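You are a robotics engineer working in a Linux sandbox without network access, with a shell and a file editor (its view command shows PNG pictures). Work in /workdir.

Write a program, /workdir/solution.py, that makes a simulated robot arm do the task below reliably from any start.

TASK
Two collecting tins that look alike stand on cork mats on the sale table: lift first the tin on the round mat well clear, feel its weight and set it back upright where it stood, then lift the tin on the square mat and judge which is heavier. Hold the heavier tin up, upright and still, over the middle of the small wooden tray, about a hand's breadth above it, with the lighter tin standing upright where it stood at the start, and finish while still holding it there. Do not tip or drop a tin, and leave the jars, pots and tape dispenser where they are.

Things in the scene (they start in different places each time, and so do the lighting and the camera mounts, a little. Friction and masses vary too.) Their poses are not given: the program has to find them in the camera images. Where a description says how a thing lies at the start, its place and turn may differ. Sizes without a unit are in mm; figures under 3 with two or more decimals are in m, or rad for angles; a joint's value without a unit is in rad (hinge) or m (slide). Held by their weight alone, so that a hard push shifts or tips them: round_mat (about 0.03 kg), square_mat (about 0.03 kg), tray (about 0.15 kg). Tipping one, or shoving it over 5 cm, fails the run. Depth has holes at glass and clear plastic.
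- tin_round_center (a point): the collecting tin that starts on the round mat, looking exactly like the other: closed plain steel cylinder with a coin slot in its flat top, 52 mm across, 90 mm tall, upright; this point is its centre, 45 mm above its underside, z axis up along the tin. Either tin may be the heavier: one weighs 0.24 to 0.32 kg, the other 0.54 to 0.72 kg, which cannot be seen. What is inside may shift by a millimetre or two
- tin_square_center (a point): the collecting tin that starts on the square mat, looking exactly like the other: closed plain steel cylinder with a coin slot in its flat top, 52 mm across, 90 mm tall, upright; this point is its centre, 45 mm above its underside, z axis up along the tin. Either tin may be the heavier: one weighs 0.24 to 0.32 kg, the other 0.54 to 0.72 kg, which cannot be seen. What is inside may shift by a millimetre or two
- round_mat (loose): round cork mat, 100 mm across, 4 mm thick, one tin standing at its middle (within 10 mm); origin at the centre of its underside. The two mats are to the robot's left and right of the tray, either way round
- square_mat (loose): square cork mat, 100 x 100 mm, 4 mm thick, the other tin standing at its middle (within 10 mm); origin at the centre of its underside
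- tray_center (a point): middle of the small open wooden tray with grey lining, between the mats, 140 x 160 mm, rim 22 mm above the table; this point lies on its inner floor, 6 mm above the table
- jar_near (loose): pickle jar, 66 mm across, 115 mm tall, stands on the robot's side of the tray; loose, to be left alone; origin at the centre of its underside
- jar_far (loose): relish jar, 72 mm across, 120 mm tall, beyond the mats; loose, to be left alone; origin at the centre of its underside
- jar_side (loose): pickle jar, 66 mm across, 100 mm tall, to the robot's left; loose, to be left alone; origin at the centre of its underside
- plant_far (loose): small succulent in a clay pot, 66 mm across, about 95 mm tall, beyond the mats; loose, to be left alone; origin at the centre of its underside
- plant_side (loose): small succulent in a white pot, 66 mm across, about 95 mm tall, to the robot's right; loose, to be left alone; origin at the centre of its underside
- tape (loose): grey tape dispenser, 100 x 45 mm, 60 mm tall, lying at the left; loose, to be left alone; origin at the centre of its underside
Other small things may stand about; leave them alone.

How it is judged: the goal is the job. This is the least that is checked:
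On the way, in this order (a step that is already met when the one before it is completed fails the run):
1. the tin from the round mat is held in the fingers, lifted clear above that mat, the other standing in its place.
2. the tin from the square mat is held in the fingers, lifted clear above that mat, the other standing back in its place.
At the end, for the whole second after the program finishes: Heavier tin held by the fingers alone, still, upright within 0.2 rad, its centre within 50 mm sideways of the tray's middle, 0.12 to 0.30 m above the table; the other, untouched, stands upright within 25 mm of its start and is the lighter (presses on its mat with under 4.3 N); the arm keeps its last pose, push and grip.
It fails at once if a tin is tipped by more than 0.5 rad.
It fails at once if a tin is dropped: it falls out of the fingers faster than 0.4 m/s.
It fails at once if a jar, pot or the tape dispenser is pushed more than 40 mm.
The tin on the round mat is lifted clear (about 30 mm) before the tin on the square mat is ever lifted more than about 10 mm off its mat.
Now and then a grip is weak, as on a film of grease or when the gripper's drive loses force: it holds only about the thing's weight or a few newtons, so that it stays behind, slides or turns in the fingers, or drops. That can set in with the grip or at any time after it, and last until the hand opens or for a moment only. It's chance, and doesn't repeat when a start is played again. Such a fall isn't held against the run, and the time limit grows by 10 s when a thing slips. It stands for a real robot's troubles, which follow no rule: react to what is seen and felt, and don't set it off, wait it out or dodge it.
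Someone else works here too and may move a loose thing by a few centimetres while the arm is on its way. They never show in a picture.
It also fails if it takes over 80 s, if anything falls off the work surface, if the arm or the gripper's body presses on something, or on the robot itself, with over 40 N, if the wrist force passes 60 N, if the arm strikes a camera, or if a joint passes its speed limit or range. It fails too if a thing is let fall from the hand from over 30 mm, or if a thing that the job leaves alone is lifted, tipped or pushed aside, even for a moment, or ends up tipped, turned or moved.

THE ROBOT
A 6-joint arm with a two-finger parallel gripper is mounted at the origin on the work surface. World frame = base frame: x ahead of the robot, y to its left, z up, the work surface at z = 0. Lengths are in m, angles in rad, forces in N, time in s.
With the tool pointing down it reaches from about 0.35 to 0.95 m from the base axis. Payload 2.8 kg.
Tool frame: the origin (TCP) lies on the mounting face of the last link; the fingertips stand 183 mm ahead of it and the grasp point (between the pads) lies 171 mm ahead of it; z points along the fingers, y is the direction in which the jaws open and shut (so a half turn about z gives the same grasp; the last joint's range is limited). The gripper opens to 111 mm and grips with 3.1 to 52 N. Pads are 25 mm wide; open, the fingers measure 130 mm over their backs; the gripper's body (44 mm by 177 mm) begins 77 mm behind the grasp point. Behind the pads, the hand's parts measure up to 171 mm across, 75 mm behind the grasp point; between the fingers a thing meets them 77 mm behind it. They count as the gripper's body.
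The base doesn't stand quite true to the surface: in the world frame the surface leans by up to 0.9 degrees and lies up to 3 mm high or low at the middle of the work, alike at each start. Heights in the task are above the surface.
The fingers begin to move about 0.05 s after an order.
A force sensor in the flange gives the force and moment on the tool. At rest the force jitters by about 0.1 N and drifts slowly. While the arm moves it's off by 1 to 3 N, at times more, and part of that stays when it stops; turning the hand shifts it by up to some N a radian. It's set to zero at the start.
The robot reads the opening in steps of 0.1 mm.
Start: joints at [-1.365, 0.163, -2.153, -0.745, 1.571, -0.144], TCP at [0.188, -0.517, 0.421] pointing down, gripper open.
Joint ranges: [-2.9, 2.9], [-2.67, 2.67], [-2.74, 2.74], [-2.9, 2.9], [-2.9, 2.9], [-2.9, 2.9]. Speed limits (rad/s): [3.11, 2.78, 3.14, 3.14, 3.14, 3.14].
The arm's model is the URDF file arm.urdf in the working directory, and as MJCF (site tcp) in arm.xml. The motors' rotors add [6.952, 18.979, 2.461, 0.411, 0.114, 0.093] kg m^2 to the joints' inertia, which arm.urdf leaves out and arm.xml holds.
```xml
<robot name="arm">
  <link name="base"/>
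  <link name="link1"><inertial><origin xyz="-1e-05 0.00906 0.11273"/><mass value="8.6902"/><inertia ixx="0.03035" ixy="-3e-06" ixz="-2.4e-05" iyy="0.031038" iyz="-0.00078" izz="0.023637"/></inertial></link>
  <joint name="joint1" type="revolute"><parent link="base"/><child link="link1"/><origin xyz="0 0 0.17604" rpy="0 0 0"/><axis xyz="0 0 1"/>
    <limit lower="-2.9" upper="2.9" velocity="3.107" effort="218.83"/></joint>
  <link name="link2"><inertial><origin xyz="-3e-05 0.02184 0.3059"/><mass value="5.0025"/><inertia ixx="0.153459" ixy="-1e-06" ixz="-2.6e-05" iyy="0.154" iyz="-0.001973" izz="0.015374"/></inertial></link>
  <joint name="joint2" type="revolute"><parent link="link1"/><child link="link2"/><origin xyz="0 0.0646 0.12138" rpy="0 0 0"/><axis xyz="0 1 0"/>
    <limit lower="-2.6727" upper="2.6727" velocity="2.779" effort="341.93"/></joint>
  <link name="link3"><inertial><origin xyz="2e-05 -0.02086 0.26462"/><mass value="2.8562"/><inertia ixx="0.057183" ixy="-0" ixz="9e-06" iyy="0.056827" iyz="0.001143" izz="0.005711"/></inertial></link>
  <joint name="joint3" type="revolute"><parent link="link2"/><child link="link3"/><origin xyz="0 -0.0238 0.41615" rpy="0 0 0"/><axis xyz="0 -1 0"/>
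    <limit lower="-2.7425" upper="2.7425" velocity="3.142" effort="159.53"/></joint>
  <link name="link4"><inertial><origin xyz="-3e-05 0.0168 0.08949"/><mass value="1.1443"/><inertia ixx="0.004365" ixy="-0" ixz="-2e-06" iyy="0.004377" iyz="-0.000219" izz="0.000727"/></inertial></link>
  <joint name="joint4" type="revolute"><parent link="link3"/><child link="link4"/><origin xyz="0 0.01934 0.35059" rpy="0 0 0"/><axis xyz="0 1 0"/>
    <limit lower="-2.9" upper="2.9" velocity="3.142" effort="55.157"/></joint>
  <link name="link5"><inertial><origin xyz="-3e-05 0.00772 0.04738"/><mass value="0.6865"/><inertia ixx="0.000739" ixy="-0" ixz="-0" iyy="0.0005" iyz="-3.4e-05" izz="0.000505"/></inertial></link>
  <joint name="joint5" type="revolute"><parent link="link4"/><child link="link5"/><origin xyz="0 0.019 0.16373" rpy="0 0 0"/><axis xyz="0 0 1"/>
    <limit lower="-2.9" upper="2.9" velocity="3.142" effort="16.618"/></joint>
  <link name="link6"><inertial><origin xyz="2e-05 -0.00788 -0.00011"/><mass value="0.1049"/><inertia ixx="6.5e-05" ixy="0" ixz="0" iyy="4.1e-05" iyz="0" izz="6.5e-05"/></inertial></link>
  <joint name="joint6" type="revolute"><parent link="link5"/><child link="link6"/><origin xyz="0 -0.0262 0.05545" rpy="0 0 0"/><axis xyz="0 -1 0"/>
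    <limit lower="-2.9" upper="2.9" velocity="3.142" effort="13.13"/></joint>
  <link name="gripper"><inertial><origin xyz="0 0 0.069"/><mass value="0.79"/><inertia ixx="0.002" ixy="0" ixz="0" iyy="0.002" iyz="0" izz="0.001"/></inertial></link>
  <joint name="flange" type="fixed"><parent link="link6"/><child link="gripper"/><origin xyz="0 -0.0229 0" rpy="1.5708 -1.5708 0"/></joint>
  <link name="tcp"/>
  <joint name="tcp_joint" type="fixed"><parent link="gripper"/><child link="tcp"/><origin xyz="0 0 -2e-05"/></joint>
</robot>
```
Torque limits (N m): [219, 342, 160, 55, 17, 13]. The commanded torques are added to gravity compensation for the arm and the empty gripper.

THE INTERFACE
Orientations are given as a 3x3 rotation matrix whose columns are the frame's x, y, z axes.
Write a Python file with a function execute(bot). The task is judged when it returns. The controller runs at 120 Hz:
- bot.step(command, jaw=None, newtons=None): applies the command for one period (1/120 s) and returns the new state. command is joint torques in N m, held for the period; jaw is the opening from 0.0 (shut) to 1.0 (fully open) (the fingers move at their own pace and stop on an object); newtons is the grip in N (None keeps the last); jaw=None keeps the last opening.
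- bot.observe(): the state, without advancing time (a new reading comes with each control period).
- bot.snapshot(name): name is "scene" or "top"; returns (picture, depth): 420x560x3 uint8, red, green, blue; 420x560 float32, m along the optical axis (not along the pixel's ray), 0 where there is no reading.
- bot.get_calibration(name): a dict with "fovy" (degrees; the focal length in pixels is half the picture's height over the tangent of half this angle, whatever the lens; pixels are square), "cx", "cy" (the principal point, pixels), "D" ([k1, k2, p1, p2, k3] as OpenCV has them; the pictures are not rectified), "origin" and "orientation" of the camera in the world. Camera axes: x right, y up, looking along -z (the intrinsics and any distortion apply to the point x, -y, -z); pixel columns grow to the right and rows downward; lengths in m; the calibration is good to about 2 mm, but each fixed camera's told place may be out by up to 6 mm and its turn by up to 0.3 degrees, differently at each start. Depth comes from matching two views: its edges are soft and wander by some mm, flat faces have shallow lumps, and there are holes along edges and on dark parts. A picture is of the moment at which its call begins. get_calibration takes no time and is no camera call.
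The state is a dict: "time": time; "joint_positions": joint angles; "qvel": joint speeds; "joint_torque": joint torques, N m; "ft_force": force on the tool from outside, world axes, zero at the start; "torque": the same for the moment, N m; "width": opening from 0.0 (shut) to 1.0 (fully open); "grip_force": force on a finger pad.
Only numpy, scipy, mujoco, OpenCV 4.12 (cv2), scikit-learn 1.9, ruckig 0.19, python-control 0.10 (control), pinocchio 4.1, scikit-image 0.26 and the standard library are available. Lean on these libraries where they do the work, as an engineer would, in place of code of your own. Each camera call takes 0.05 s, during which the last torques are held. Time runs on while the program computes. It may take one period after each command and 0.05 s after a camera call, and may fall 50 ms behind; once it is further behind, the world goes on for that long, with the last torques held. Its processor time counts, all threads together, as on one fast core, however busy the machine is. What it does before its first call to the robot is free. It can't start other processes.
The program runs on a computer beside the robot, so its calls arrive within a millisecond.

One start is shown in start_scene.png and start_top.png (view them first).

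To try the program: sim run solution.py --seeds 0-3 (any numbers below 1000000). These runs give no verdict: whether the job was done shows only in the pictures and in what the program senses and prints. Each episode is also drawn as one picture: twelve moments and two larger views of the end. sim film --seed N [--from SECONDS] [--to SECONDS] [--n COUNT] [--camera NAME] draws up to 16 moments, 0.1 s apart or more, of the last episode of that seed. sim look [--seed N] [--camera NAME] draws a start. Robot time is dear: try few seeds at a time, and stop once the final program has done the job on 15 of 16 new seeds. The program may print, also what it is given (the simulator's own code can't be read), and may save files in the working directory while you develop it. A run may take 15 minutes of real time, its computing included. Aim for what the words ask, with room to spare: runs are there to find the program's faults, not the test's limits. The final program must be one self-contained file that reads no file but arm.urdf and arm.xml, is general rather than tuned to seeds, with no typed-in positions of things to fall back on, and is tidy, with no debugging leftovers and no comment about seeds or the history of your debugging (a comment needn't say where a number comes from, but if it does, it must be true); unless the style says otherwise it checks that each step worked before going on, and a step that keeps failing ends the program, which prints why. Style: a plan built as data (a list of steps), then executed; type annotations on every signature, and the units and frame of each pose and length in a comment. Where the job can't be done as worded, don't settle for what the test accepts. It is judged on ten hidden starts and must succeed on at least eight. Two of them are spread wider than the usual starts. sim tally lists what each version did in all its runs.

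View /workdir/start_scene.png

View /workdir/start_top.png

```bash
cd /workdir; ls -la; cat arm.xml; sim --help; sim run --help; sim look --help; nproc
```

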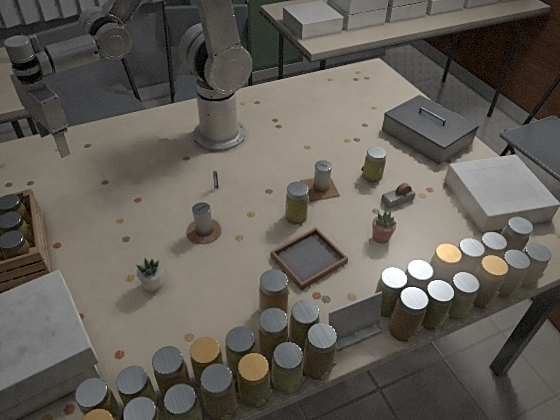

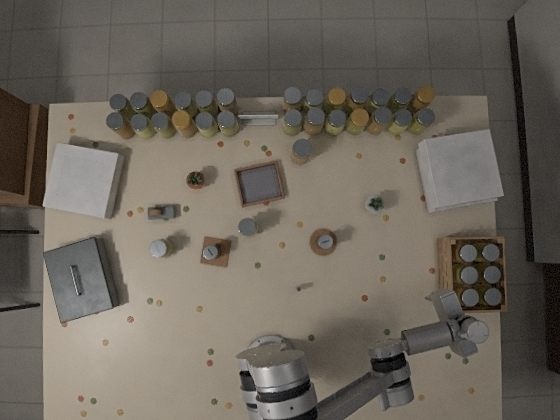

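```text
total 696
drwxr-xr-x  3 agent agent   4096 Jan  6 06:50 .
drwxr-xr-x 23 root  root    4096 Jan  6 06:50 ..
-rw-r--r--  1 agent agent   3051 Jan  1  1970 arm.urdf
-rw-r--r--  1 agent agent   2085 Jan  1  1970 arm.xml
drwxr-xr-x  2 agent agent   4096 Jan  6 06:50 pics
-rw-r--r--  1 agent agent 365705 Jan  1  1970 start_scene.png
-rw-r--r--  1 agent agent 321115 Jan  1  1970 start_top.png
<mujoco model="arm">
  <compiler angle="radian" eulerseq="XYZ"/>
  <worldbody>
    <body name="link1" pos="0 0 0.17604" euler="0 0 0">
      <joint name="joint1" axis="0 0 1" range="-2.9 2.9" armature="6.95"/>
      <inertial pos="-1e-05 0.00906 0.11273" mass="8.6902" fullinertia="0.03035 0.031038 0.023637 -3e-06 -2.4e-05 -0.00078"/>
      <body name="link2" pos="0 0.0646 0.12138" euler="0 0 0">
        <joint name="joint2" axis="0 1 0" range="-2.6727 2.6727" armature="19"/>
        <inertial pos="-3e-05 0.02184 0.3059" mass="5.0025" fullinertia="0.153459 0.154 0.015374 -1e-06 -2.6e-05 -0.001973"/>
        <body name="link3" pos="0 -0.0238 0.41615" euler="0 0 0">
          <joint name="joint3" axis="0 -1 0" range="-2.7425 2.7425" armature="2.46"/>
          <inertial pos="2e-05 -0.02086 0.26462" mass="2.8562" fullinertia="0.057183 0.056827 0.005711 -0 9e-06 0.001143"/>
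          <body name="link4" pos="0 0.01934 0.35059" euler="0 0 0">
            <joint name="joint4" axis="0 1 0" range="-2.9 2.9" armature="0.411"/>
            <inertial pos="-3e-05 0.0168 0.08949" mass="1.1443" fullinertia="0.004365 0.004377 0.000727 -0 -2e-06 -0.000219"/>
            <body name="link5" pos="0 0.019 0.16373" euler="0 0 0">
              <joint name="joint5" axis="0 0 1" range="-2.9 2.9" armature="0.114"/>
              <inertial pos="-3e-05 0.00772 0.04738" mass="0.6865" fullinertia="0.000739 0.0005 0.000505 -0 -0 -3.4e-05"/>
              <body name="link6" pos="0 -0.0262 0.05545" euler="0 0 0">
                <joint name="joint6" axis="0 -1 0" range="-2.9 2.9" armature="0.0932"/>
                <inertial pos="2e-05 -0.00788 -0.00011" mass="0.1049" fullinertia="6.5e-05 4.1e-05 6.5e-05 0 0 0"/>
                <body name="gripper" pos="0 -0.0229 0" euler="1.5708 -1.5708 0">
                  <inertial pos="0 0 0.069" mass="0.79" diaginertia="0.002 0.002 0.001"/>
                  <site name="tcp" pos="0 0 -2e-05"/>
                </body>
              </body>
            </body>
          </body>
        </body>
      </body>
    </body>
  </worldbody>
</mujoco>usage: sim [-h] {run,look,film,tally} ...

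positional arguments:
  {run,look,film,tally}

options:
  -h, --help            show this help message and exit
usage: sim run [-h] [--seeds SEEDS] [--film] program

positional arguments:
  program

options:
  -h, --help     show this help message and exit
  --seeds SEEDS
  --film
usage: sim look [-h] [--seed SEED] [--camera CAMERA]

options:
  -h, --help       show this help message and exit
  --seed SEED
  --camera CAMERA
4
```

```bash
cd /workdir; mkdir -p data; cat > grab.py <<'E'
import numpy as np, pickle, time, os, glob
def execute(bot):
    s=bot.observe(); d={'state':s}
    for n in ('top','scene'):
        d[n]=[bot.snapshot(n) for _ in range(3)]; d[n+'_cal']=bot.get_calibration(n)
    print(s, bot.observe()); print(d['top_cal'],d['scene_cal'])
    pickle.dump(d,open('data/g%d.pkl'%time.time_ns(),'wb'))
E
time sim run grab.py --seeds 0-7; ls data pics; sim tally
```

```text
seed 0: ran (1.6 s)
  peaks (forces smoothed over 0.04 s; joint_speed as a share of its limit): {'wrist_N': 0.02, 'joint_speed': 0.0}
  printed:
    {'time': 0.0, 'joint_positions': array([-1.36540227,  0.1630761 , -2.15381739, -0.74448973,  1.57080259,
           -0.14442035]), 'qvel': array([ 8.27925678e-04, -4.78646682e-04, -1.67122514e-03, -6.92934264e-04,
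           -1.37785862e-03, -5.41528838e-05]), 'joint_torque': array([-1.72631737e-01, -2.26723948e+01,  1.66344951e+01, -4.40994596e+00,
           -1.50099558e-02,  1.71663193e-02]), 'ft_force': array([0., 0., 0.]), 'torque': array([-4.52563967e-05, -6.36771960e-04,  3.85189981e-04]), 'grip_force': 0.0, 'width': 1.0002253064167268} {'time': 0.3, 'joint_positions': array([-1.36539076,  0.16308231, -2.1538144 , -0.7444958 ,  1.57080196,
           -0.1444069 ]), 'qvel': array([ 2.31478381e-04, -8.71581992e-04, -9.54964673e-05,  3.52783848e-04,
            6.68298219e-04,  1.04653982e-04]), 'joint_torque': array([-2.15331387e-01, -2.27792583e+01,  1.67037057e+01, -4.35241052e+00,
            1.02005929e-02, -1.73605172e-02]), 'ft_force': array([-0.11108159,  0.02418133, -0.07434037]), 'torque': array([-0.00143777,  0.00032268, -0.00421746]), 'grip_force': 0.0, 'width': 1.0002253064167268}
    {'fovy': 51.877321305601974, 'cx': 275.24772800857556, 'cy': 209.14802651911182, 'D': array([-0.08409904,  0.        ,  0.        ,  0.        ,  0.        ]), 'origin': array([ 0.391263  , -0.03093773,  1.57348059]), 'orientation': array([[-0.00734406,  0.99601345, -0.08890039],
           [-0.99996862, -0.00757912, -0.00230686],
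           [-0.00297145,  0.08888066,  0.99603785]])} {'fovy': 46.7998093445077, 'cx': 272.6631822799, 'cy': 215.0311767081922, 'D': array([-0.0416964,  0.       ,  0.       ,  0.       ,  0.       ]), 'origin': array([ 1.36416652, -0.40000122,  1.06144217]), 'orientation': array([[ 0.40475086, -0.67268215,  0.61941542],
           [ 0.91436357,  0.28974874, -0.28281608],
           [ 0.01077049,  0.68084095,  0.7323521 ]])}
seed 1: ran (1.6 s)
  peaks (forces smoothed over 0.04 s; joint_speed as a share of its limit): {'wrist_N': 0.02, 'joint_speed': 0.0}
  printed:
    {'time': 0.0, 'joint_positions': array([-1.36539287,  0.16308471, -2.15383049, -0.74449909,  1.57080524,
           -0.14439549]), 'qvel': array([-3.10796939e-04,  3.24073346e-04, -1.42835523e-03, -7.61316666e-05,
            1.79085098e-03,  1.38265356e-03]), 'joint_torque': array([ -0.16333293, -22.72862464,  16.65571815,  -4.40357787,
             0.03237468,   0.03994585]), 'ft_force': array([0., 0., 0.]), 'torque': array([0.00738055, 0.00492008, 0.00278107]), 'grip_force': 0.0, 'width': 1.0002253064167268} {'time': 0.3, 'joint_positions': array([-1.36539881,  0.16306734, -2.1538167 , -0.74448482,  1.57079742,
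           -0.14440211]), 'qvel': array([-1.80871758e-03, -1.01456279e-04, -1.18708020e-04, -5.05128438e-04,
           -1.28794560e-04, -6.59291733e-05]), 'joint_torque': array([ -0.19245148, -22.74997603,  16.75622722,  -4.41229841,
            -0.04950752,  -0.02290976]), 'ft_force': array([-0.15067266, -0.13270325,  0.00253607]), 'torque': array([-2.46113030e-03,  6.21149080e-05, -3.60951613e-03]), 'grip_force': 0.0, 'width': 1.0002253064167268}
    {'fovy': 51.877321305601974, 'cx': 275.24772800857556, 'cy': 209.14802651911182, 'D': array([-0.08409904,  0.        ,  0.        ,  0.        ,  0.        ]), 'origin': array([ 0.37270318, -0.02077145,  1.59509294]), 'orientation': array([[-0.0204315 ,  0.9952688 , -0.09498716],
           [-0.99976911, -0.02097104, -0.00468528],
           [-0.0066551 ,  0.0948695 ,  0.99546747]])} {'fovy': 46.7998093445077, 'cx': 272.6631822799, 'cy': 215.0311767081922, 'D': array([-0.0416964,  0.       ,  0.       ,  0.       ,  0.       ]), 'origin': array([ 1.36764897, -0.42352244,  1.02455619]), 'orientation': array([[ 0.42660511, -0.65203207,  0.62678725],
           [ 0.90434696,  0.29768697, -0.30584154],
           [ 0.01283209,  0.6973067 ,  0.71665801]])}
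seed 2: ran (1.6 s)
  peaks (forces smoothed over 0.04 s; joint_speed as a share of its limit): {'wrist_N': 0.02, 'joint_speed': 0.0}
  printed:
    {'time': 0.0, 'joint_positions': array([-1.36538022,  0.16308504, -2.15382445, -0.74449061,  1.57079502,
           -0.14438795]), 'qvel': array([-0.00051614, -0.00070403,  0.00102496,  0.00058653,  0.00099296,
           -0.00126497]), 'joint_torque': array([-1.72477692e-01, -2.27664229e+01,  1.66328193e+01, -4.41080080e+00,
           -1.11190416e-02, -3.08742531e-02]), 'ft_force': array([0., 0., 0.]), 'torque': array([-0.0001133 ,  0.00107223,  0.00080856]), 'grip_force': 0.0, 'width': 1.0002253064167268} {'time': 0.3, 'joint_positions': array([-1.36538856,  0.16309086, -2.15383291, -0.7444992 ,  1.57080695,
           -0.14440866]), 'qvel': array([ 0.0004269 , -0.00018377,  0.00025612, -0.0013021 , -0.00027501,
            0.00123041]), 'joint_torque': array([ -0.15945644, -22.72768248,  16.78707835,  -4.40229229,
            -0.02543296,  -0.13597283]), 'ft_force': array([ 0.09821639, -0.1472831 ,  0.01378984]), 'torque': array([ 0.0114173 ,  0.0034452 , -0.00672412]), 'grip_force': 0.0, 'width': 1.0002253064167268}
    {'fovy': 51.877321305601974, 'cx': 275.24772800857556, 'cy': 209.14802651911182, 'D': array([-0.08409904,  0.        ,  0.        ,  0.        ,  0.        ]), 'origin': array([ 0.383917  , -0.00432507,  1.60212415]), 'orientation': array([[ 0.01203181,  0.99560239, -0.09290379],
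           [-0.99980214,  0.01345008,  0.01465496],
           [ 0.01584007,  0.09270909,  0.99556723]])} {'fovy': 46.7998093445077, 'cx': 272.6631822799, 'cy': 215.0311767081922, 'D': array([-0.0416964,  0.       ,  0.       ,  0.       ,  0.       ]), 'origin': array([ 1.3829909 , -0.39239635,  1.04646377]), 'orientation': array([[ 0.40372442, -0.665959  ,  0.62729993],
           [ 0.9148266 ,  0.30131431, -0.26889029],
           [-0.00994454,  0.68242823,  0.73088495]])}
seed 3: ran (1.6 s)
  peaks (forces smoothed over 0.04 s; joint_speed as a share of its limit): {'wrist_N': 0.02, 'joint_speed': 0.0}
  printed:
    {'time': 0.0, 'joint_positions': array([-1.36538934,  0.16308334, -2.15383384, -0.74449168,  1.57081789,
           -0.14440044]), 'qvel': array([-0.00078733,  0.00085655,  0.00015802,  0.00091432, -0.00033013,
           -0.00087827]), 'joint_torque': array([-2.08367292e-01, -2.28299279e+01,  1.66231589e+01, -4.36269304e+00,
            9.11583374e-03, -6.13525201e-03]), 'ft_force': array([0., 0., 0.]), 'torque': array([-0.0058103 ,  0.00091005,  0.00442934]), 'grip_force': 0.0, 'width': 1.0002253064167268} {'time': 0.3, 'joint_positions': array([-1.36539592,  0.16308707, -2.15382732, -0.74448396,  1.57081131,
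           -0.14440722]), 'qvel': array([ 5.95883886e-04,  4.35600292e-04, -7.59679133e-05,  5.75112490e-04,
            1.03630254e-03,  5.62348938e-04]), 'joint_torque': array([-1.75406776e-01, -2.28591063e+01,  1.66992114e+01, -4.40587643e+00,
            1.82172021e-02, -8.30044683e-03]), 'ft_force': array([-0.02813353,  0.06045357, -0.07547485]), 'torque': array([ 0.00806347, -0.00263439, -0.0041828 ]), 'grip_force': 0.0, 'width': 1.0002253064167268}
    {'fovy': 51.877321305601974, 'cx': 275.24772800857556, 'cy': 209.14802651911182, 'D': array([-0.08409904,  0.        ,  0.        ,  0.        ,  0.        ]), 'origin': array([ 0.39800804, -0.02031863,  1.60085504]), 'orientation': array([[ 0.02344965,  0.99726741, -0.07005586],
           [-0.99968253,  0.02274498, -0.01083958],
           [-0.00921654,  0.0702878 ,  0.99748418]])} {'fovy': 46.7998093445077, 'cx': 272.6631822799, 'cy': 215.0311767081922, 'D': array([-0.0416964,  0.       ,  0.       ,  0.       ,  0.       ]), 'origin': array([ 1.38279691, -0.40923285,  1.04859034]), 'orientation': array([[ 0.4052953 , -0.66899309,  0.6230441 ],
           [ 0.91418407,  0.2952578 , -0.27765142],
           [ 0.00178825,  0.68210781,  0.73124943]])}
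seed 4: ran (1.6 s)
  peaks (forces smoothed over 0.04 s; joint_speed as a share of its limit): {'wrist_N': 0.02, 'joint_speed': 0.0}
  printed:
    {'time': 0.0, 'joint_positions': array([-1.36539066,  0.16308511, -2.1538271 , -0.74448414,  1.5708072 ,
           -0.14440109]), 'qvel': array([-0.00017548,  0.00042373, -0.00049057, -0.00074263, -0.00076485,
            0.00033755]), 'joint_torque': array([ -0.17995591, -22.79969363,  16.62296682,  -4.393796  ,
            -0.04946766,  -0.02345114]), 'ft_force': array([0., 0., 0.]), 'torque': array([ 0.0010307 , -0.00192775,  0.00902095]), 'grip_force': 0.0, 'width': 1.0002253064167268} {'time': 0.3, 'joint_positions': array([-1.36540069,  0.16308797, -2.15384121, -0.74448267,  1.57080609,
           -0.14440631]), 'qvel': array([-1.31979102e-03, -1.37792878e-04, -7.32270216e-04, -9.08409708e-05,
            1.17461052e-03,  2.20246504e-04]), 'joint_torque': array([-1.87557151e-01, -2.28063516e+01,  1.67601659e+01, -4.37761088e+00,
           -6.65087404e-03,  2.64524885e-02]), 'ft_force': array([ 0.13541427, -0.21411433, -0.00548545]), 'torque': array([ 0.00231326, -0.00243637, -0.00629708]), 'grip_force': 0.0, 'width': 1.0002253064167268}
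    {'fovy': 51.877321305601974, 'cx': 275.24772800857556, 'cy': 209.14802651911182, 'D': array([-0.08409904,  0.        ,  0.        ,  0.        ,  0.        ]), 'origin': array([ 0.37524328, -0.03310305,  1.59613257]), 'orientation': array([[ 0.01342478,  0.99492759, -0.09969389],
           [-0.99976558,  0.01166214, -0.01824241],
           [-0.01698723,  0.09991542,  0.99485091]])} {'fovy': 46.7998093445077, 'cx': 272.6631822799, 'cy': 215.0311767081922, 'D': array([-0.0416964,  0.       ,  0.       ,  0.       ,  0.       ]), 'origin': array([ 1.37946483, -0.38424217,  1.0487438 ]), 'orientation': array([[ 0.40403603, -0.65405266,  0.63950763],
           [ 0.91473688,  0.29146166, -0.27983307],
           [-0.00336639,  0.69804385,  0.7160471 ]])}
seed 5: ran (1.6 s)
  peaks (forces smoothed over 0.04 s; joint_speed as a share of its limit): {'wrist_N': 0.02, 'joint_speed': 0.0}
  printed:
    {'time': 0.0, 'joint_positions': array([-1.36538863,  0.16307514, -2.15382955, -0.74450601,  1.57080899,
           -0.1444129 ]), 'qvel': array([ 4.51939417e-04,  1.77167130e-03, -8.24994702e-04, -1.47732267e-03,
            5.02687538e-04, -8.00436768e-05]), 'joint_torque': array([-1.75714400e-01, -2.28782847e+01,  1.65800170e+01, -4.37403198e+00,
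           -6.09765836e-02,  1.99776387e-02]), 'ft_force': array([0., 0., 0.]), 'torque': array([-0.00868167, -0.00305344, -0.00074067]), 'grip_force': 0.0, 'width': 1.0002253064167268} {'time': 0.3, 'joint_positions': array([-1.36538167,  0.16308165, -2.15384765, -0.74449789,  1.57079287,
           -0.14439429]), 'qvel': array([-1.61206958e-03, -8.02444667e-04,  3.48285919e-04,  8.47630699e-04,
           -8.23122141e-05,  4.29567601e-04]), 'joint_torque': array([ -0.17710219, -22.74930337,  16.73441645,  -4.38612051,
            -0.07578246,  -0.06842593]), 'ft_force': array([ 0.08270764, -0.00729602, -0.03072908]), 'torque': array([ 0.00203288, -0.00207392, -0.00388031]), 'grip_force': 0.0, 'width': 1.0002253064167268}
    {'fovy': 51.877321305601974, 'cx': 275.24772800857556, 'cy': 209.14802651911182, 'D': array([-0.08409904,  0.        ,  0.        ,  0.        ,  0.        ]), 'origin': array([ 0.38455026, -0.00948586,  1.58498535]), 'orientation': array([[-0.01621343,  0.99628905, -0.08452966],
           [-0.99983384, -0.01545034,  0.00967396],
           [ 0.00833205,  0.08467246,  0.996374  ]])} {'fovy': 46.7998093445077, 'cx': 272.6631822799, 'cy': 215.0311767081922, 'D': array([-0.0416964,  0.       ,  0.       ,  0.       ,  0.       ]), 'origin': array([ 1.3707025 , -0.41287337,  1.0488214 ]), 'orientation': array([[ 0.40172516, -0.67272734,  0.6213331 ],
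           [ 0.91555842,  0.28080119, -0.28792964],
           [ 0.01922707,  0.68453533,  0.72872609]])}
seed 6: ran (1.6 s)
  peaks (forces smoothed over 0.04 s; joint_speed as a share of its limit): {'wrist_N': 0.02, 'joint_speed': 0.0}
  printed:
    {'time': 0.0, 'joint_positions': array([-1.36540311,  0.1630736 , -2.15382989, -0.74449571,  1.57079189,
           -0.14438957]), 'qvel': array([-8.85706631e-04,  1.45351928e-03,  9.91216990e-05, -8.72645674e-04,
           -5.32365901e-04,  4.60398071e-04]), 'joint_torque': array([-1.93289894e-01, -2.28042195e+01,  1.66299822e+01, -4.35361152e+00,
            2.99192333e-02,  1.91885371e-02]), 'ft_force': array([0., 0., 0.]), 'torque': array([ 0.00107381, -0.00580992,  0.00400615]), 'grip_force': 0.0, 'width': 1.0002253064167268} {'time': 0.3, 'joint_positions': array([-1.36540252,  0.16309321, -2.15382922, -0.74450778,  1.57080896,
           -0.14440568]), 'qvel': array([-0.00047538, -0.00110735, -0.00150858, -0.00069584,  0.00037673,
           -0.00039872]), 'joint_torque': array([-1.62615992e-01, -2.28111397e+01,  1.67450610e+01, -4.44659065e+00,
           -6.88693056e-03, -3.95976223e-02]), 'ft_force': array([-0.29309572, -0.42273559, -0.03231933]), 'torque': array([-0.0011782 ,  0.00483836,  0.00730491]), 'grip_force': 0.0, 'width': 1.0002253064167268}
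    {'fovy': 51.877321305601974, 'cx': 275.24772800857556, 'cy': 209.14802651911182, 'D': array([-0.08409904,  0.        ,  0.        ,  0.        ,  0.        ]), 'origin': array([ 0.41140634, -0.035447  ,  1.58742405]), 'orientation': array([[ 0.01049675,  0.99698785, -0.07684431],
           [-0.99994061,  0.01024024, -0.00373135],
           [-0.0029332 ,  0.07687891,  0.99703612]])} {'fovy': 46.7998093445077, 'cx': 272.6631822799, 'cy': 215.0311767081922, 'D': array([-0.0416964,  0.       ,  0.       ,  0.       ,  0.       ]), 'origin': array([ 1.36616283, -0.40750166,  1.05443693]), 'orientation': array([[ 0.41792169, -0.66505378,  0.61890623],
           [ 0.90841158,  0.29736967, -0.29387018],
           [ 0.01139553,  0.68503631,  0.72841979]])}
seed 7: ran (1.6 s)
  peaks (forces smoothed over 0.04 s; joint_speed as a share of its limit): {'wrist_N': 0.02, 'joint_speed': 0.0}
  printed:
    {'time': 0.0, 'joint_positions': array([-1.36539967,  0.16308543, -2.15383189, -0.74450962,  1.57080728,
           -0.14440985]), 'qvel': array([-6.52155580e-04,  9.59985198e-05,  6.48154744e-05,  1.40699495e-04,
            1.36059472e-03, -1.00600134e-03]), 'joint_torque': array([ -0.18106935, -22.75587343,  16.59522611,  -4.31271737,
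            -0.04397583,  -0.05961944]), 'ft_force': array([0., 0., 0.]), 'torque': array([ 0.00684655, -0.00238642, -0.00632144]), 'grip_force': 0.0, 'width': 1.0002253064167268} {'time': 0.3, 'joint_positions': array([-1.36539842,  0.16308109, -2.15382631, -0.74448417,  1.57078866,
           -0.14440685]), 'qvel': array([-3.20121291e-04,  4.07325570e-04, -3.48798836e-05,  1.92159110e-04,
            2.83175782e-04, -8.55576373e-04]), 'joint_torque': array([ -0.19381558, -22.78334867,  16.75804732,  -4.31629213,
             0.04942402,   0.04434064]), 'ft_force': array([-0.06860261, -0.14939005,  0.0387019 ]), 'torque': array([ 0.00465821, -0.00919698,  0.00311814]), 'grip_force': 0.0, 'width': 1.0002253064167268}
    {'fovy': 51.877321305601974, 'cx': 275.24772800857556, 'cy': 209.14802651911182, 'D': array([-0.08409904,  0.        ,  0.        ,  0.        ,  0.        ]), 'origin': array([ 0.37192989, -0.02955681,  1.57781   ]), 'orientation': array([[ 0.02897742,  0.99456969, -0.09995715],
           [-0.99948247,  0.02743197, -0.01680134],
           [-0.01396809,  0.10039228,  0.99484988]])} {'fovy': 46.7998093445077, 'cx': 272.6631822799, 'cy': 215.0311767081922, 'D': array([-0.0416964,  0.       ,  0.       ,  0.       ,  0.       ]), 'origin': array([ 1.35678208, -0.41529913,  1.02344238]), 'orientation': array([[ 0.43617576, -0.64834202,  0.62402189],
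           [ 0.89976728,  0.32426232, -0.29201506],
           [-0.01302115,  0.68884437,  0.7247923 ]])}
8 run
data:
g1799218241084677175.pkl
g1799218241089708561.pkl
g1799218241109791455.pkl
g1799218241135725243.pkl
g1799218245720259837.pkl
g1799218246112772470.pkl
g1799218246149752729.pkl
g1799218246206119572.pkl

pics:
version 1, grab.py: 8 runs, on seeds 0-7; peak wrist force 0 N, highest fall 0 mm, largest shift of a thing to be left alone 0 mm
The program as it stands hasn't run.

real	0m10.234s
user	0m0.026s
sys	0m0.011s
```

```bash
cd /workdir; cat > v1.py <<'E'
import numpy as np,pickle,glob,cv2
def cloud(depth,c):
    h,w=depth.shape;f=h/2/np.tan(np.radians(c['fovy'])/2)
    K=np.array([[f,0,c['cx']],[0,f,c['cy']],[0,0,1]])
    u,v=np.meshgrid(np.arange(w),np.arange(h))
    n=cv2.undistortPoints(np.stack([u,v],-1).reshape(-1,1,2).astype(float),K,c['D']).reshape(h,w,2)
    p=np.stack([n[...,0],-n[...,1],-np.ones((h,w))],-1)*depth[...,None]
    return p@c['orientation'].T+c['origin']
if __name__=='__main__':
  fs=sorted(glob.glob('data/g*'))
  for nm,sl in (('top',(slice(125,305),slice(150,410))),('scene',(slice(130,330),slice(130,420)))):
    rows=[]
    for f in fs:
        d=pickle.load(open(f,'rb'));im,dp=d[nm][0];P=cloud(dp,d[nm+'_cal'])
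        z=cv2.applyColorMap(np.clip((P[...,2]+.01)/.14*255,0,255).astype(np.uint8),cv2.COLORMAP_TURBO);z[dp==0]=0
        rows.append(cv2.resize(np.hstack([im[...,::-1][sl],z[sl]]),None,fx=2,fy=2,interpolation=cv2.INTER_NEAREST))
        print(np.std(d[nm][0][1][sl]-d[nm][1][1][sl]), np.median(abs(d[nm][0][1][sl]-d[nm][1][1][sl])), (dp[sl]==0).mean())
    cv2.imwrite(nm+'.png',np.hstack([np.vstack(rows[:4]),np.vstack(rows[4:])]))
E
python v1.py
```

View /workdir/top.png

View /workdir/scene.png

```text
0.19168667 0.0039402843 0.009465811965811966
0.17985508 0.003929138 0.009038461538461539
0.18330549 0.0038134456 0.009871794871794872
0.206735 0.0039988756 0.01014957264957265
0.19365622 0.0039479136 0.01108974358974359
0.18932816 0.0039753914 0.009914529914529915
0.19968756 0.004011452 0.012072649572649573
0.18993315 0.0039437413 0.008482905982905983
0.22456732 0.0035416484 0.027137931034482757
0.22400483 0.0035405755 0.025448275862068964
0.21150489 0.0034131408 0.02582758620689655
0.21680522 0.0035191178 0.02410344827586207
0.2085261 0.0036057234 0.0235
0.2231971 0.0034744143 0.027948275862068966
0.22447069 0.003619969 0.0255
0.20741928 0.0033342242 0.025879310344827586
```

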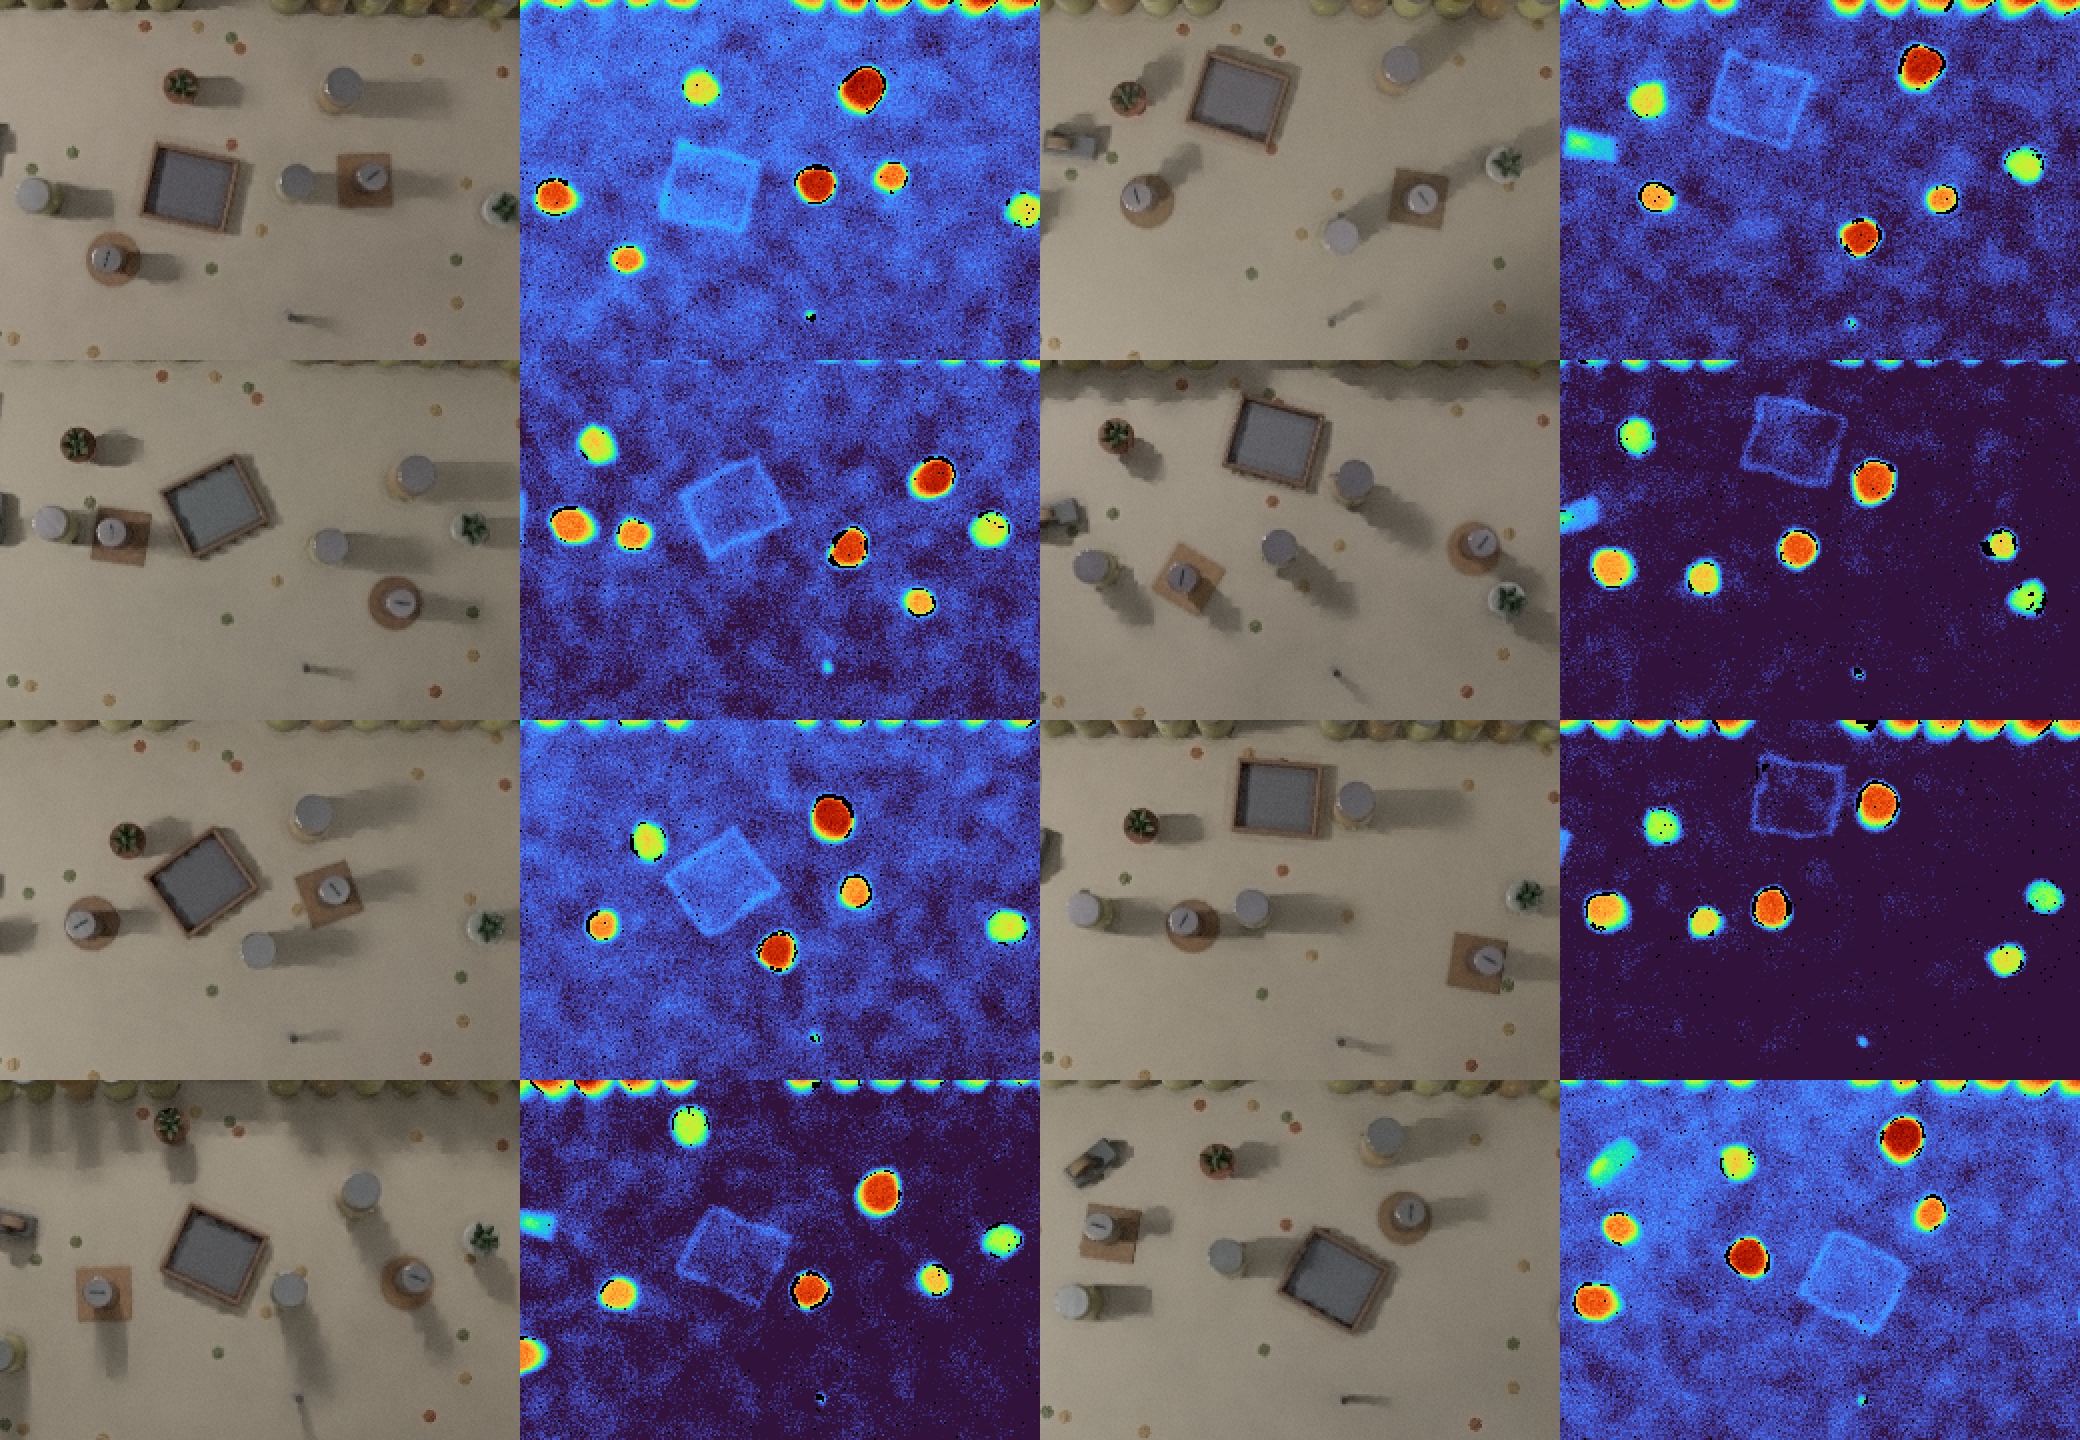

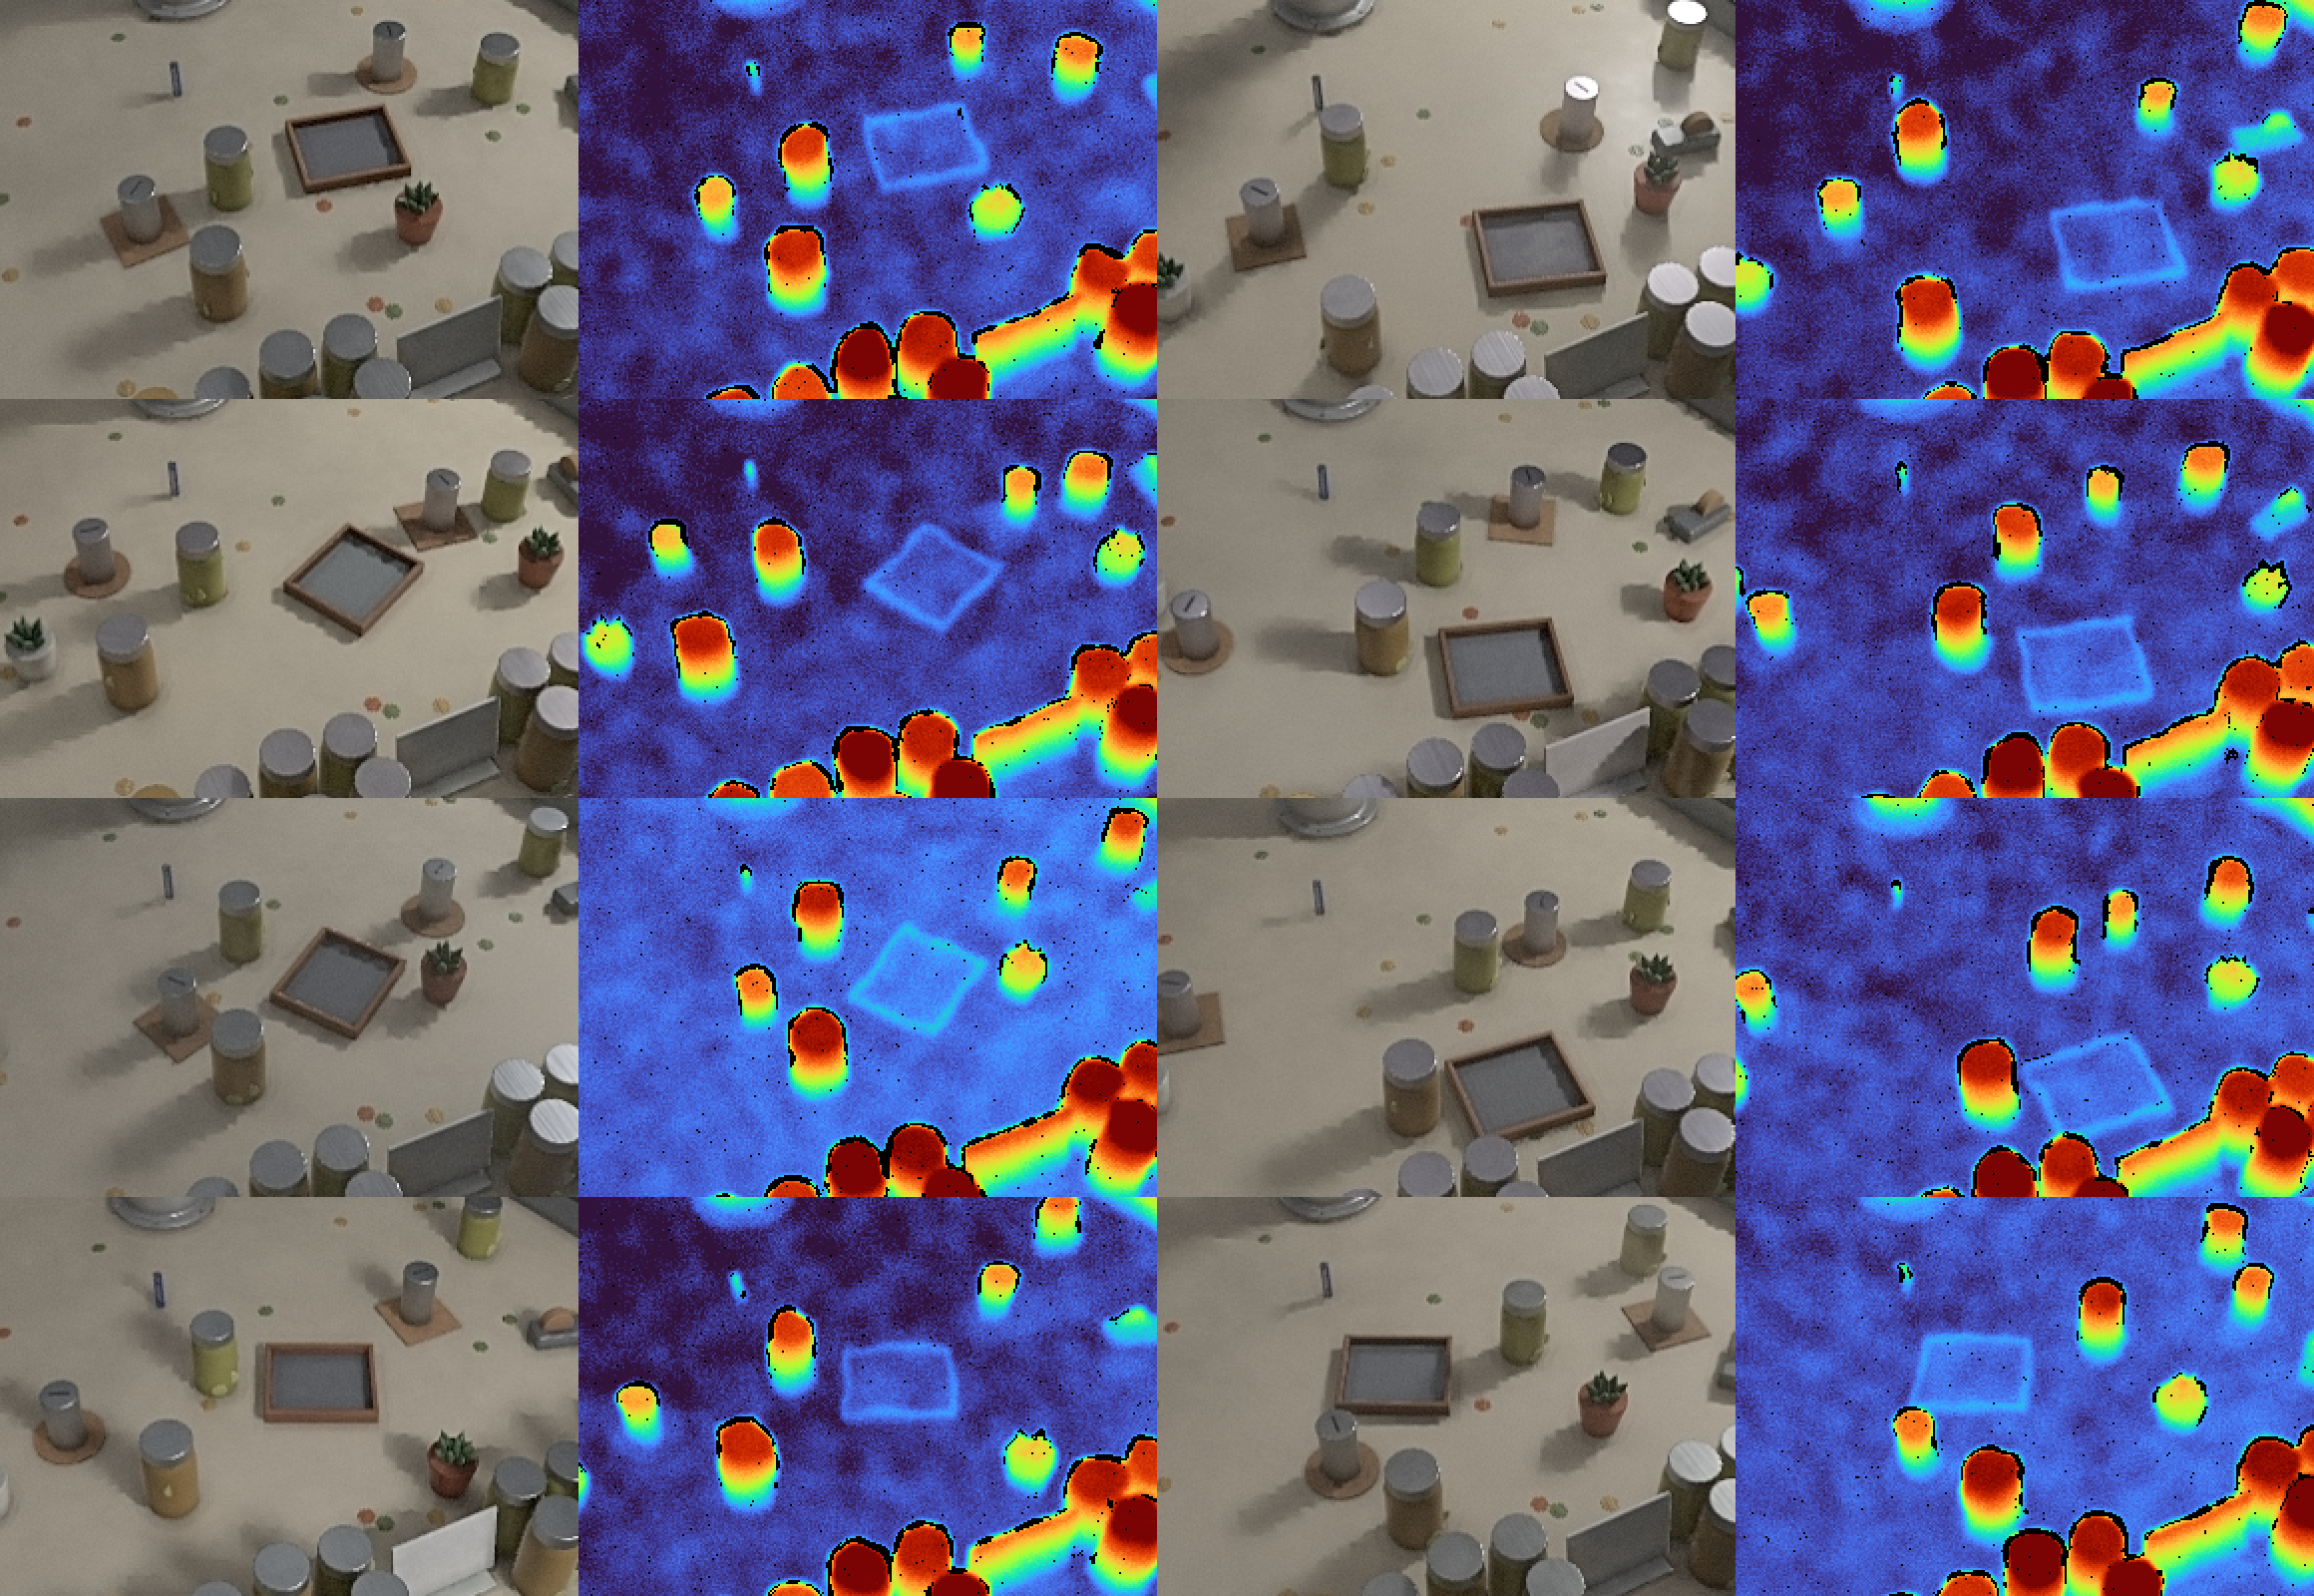

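```bash
cd /workdir; cat > v2.py <<'E'
from v1 import *
fs=sorted(glob.glob('data/g*'))
rows=[]
for f in fs:
    d=pickle.load(open(f,'rb'));r=[]
    for nm in('top','scene'):
        im,dp=d[nm][0];P=cloud(dp,d[nm+'_cal']).reshape(-1,3)
        m=(P[:,0]>.25)&(P[:,0]<.8)&(abs(P[:,1])<.45)&(abs(P[:,2])<.04)
        Q=P[m]
        for it in range(5):
            A=np.c_[Q[:,0]-.55,Q[:,1],np.ones(len(Q))];c=np.linalg.lstsq(A,Q[:,2],rcond=None)[0];e=Q[:,2]-A@c;Q=Q[abs(e)<2.5*e.std()]
        a=cv2.GaussianBlur(d[nm][0][1],(0,0),1);
        dd=[np.where((d[nm][i][1]>0)&(dp>0),d[nm][i][1]-dp,0) for i in (1,2)]
        print(nm,np.round(c*1000,1),round(e.std()*1000,1),'lumpdiff',np.median(abs(cv2.blur(dd[0],(7,7))))*1000,end=' | ')
        x=im.astype(np.float32)+1
        red=(x[...,0]-x[...,1])/x.sum(-1)*3; 
        sl=(slice(115,305),slice(130,430)) if nm=='top' else (slice(140,330),slice(120,420))
        r.append(cv2.applyColorMap(np.clip((red[sl]+.1)/.5*255,0,255).astype(np.uint8),cv2.COLORMAP_TURBO))
    print();rows.append(np.hstack(r))
cv2.imwrite('a.png',cv2.resize(np.hstack([np.vstack(rows[:4]),np.vstack(rows[4:])]),None,fx=1.6,fy=1.6))
E
python v2.py
```

View /workdir/a.png

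```text
top [10.1  3.9  4.9] 4.5 lumpdiff 1.9470891 | scene [ 9.8  7.9 -1.7] 3.2 lumpdiff 2.0416112 | 
top [ 8.6  0.3 -1.3] 4.5 lumpdiff 1.9316187 | scene [13.5  3.1 -1.9] 3.3 lumpdiff 1.9791564 | 
top [6.6 4.9 0.2] 4.3 lumpdiff 1.8732536 | scene [6.1 8.1 8.4] 3.2 lumpdiff 1.9574459 | 
top [ 4.5  8.4 -8.6] 4.5 lumpdiff 1.9411408 | scene [12.9  4.6 -1.8] 3.5 lumpdiff 1.9896748 | 
top [ 9.9  3.3 -2.2] 4.4 lumpdiff 1.944666 | scene [15.   5.5 -2.6] 3.4 lumpdiff 1.9418597 | 
top [  7.    4.2 -11.7] 4.5 lumpdiff 1.9203546 | scene [11.7  1.  -0.7] 3.4 lumpdiff 1.9780104 | 
top [  6.9   5.2 -14.3] 4.6 lumpdiff 1.9718069 | scene [9.7 2.3 1.7] 3.5 lumpdiff 2.0287173 | 
top [12.2  4.5  2.8] 4.4 lumpdiff 1.8956783 | scene [8.3 5.2 4.5] 3.1 lumpdiff 1.8965394 |
```

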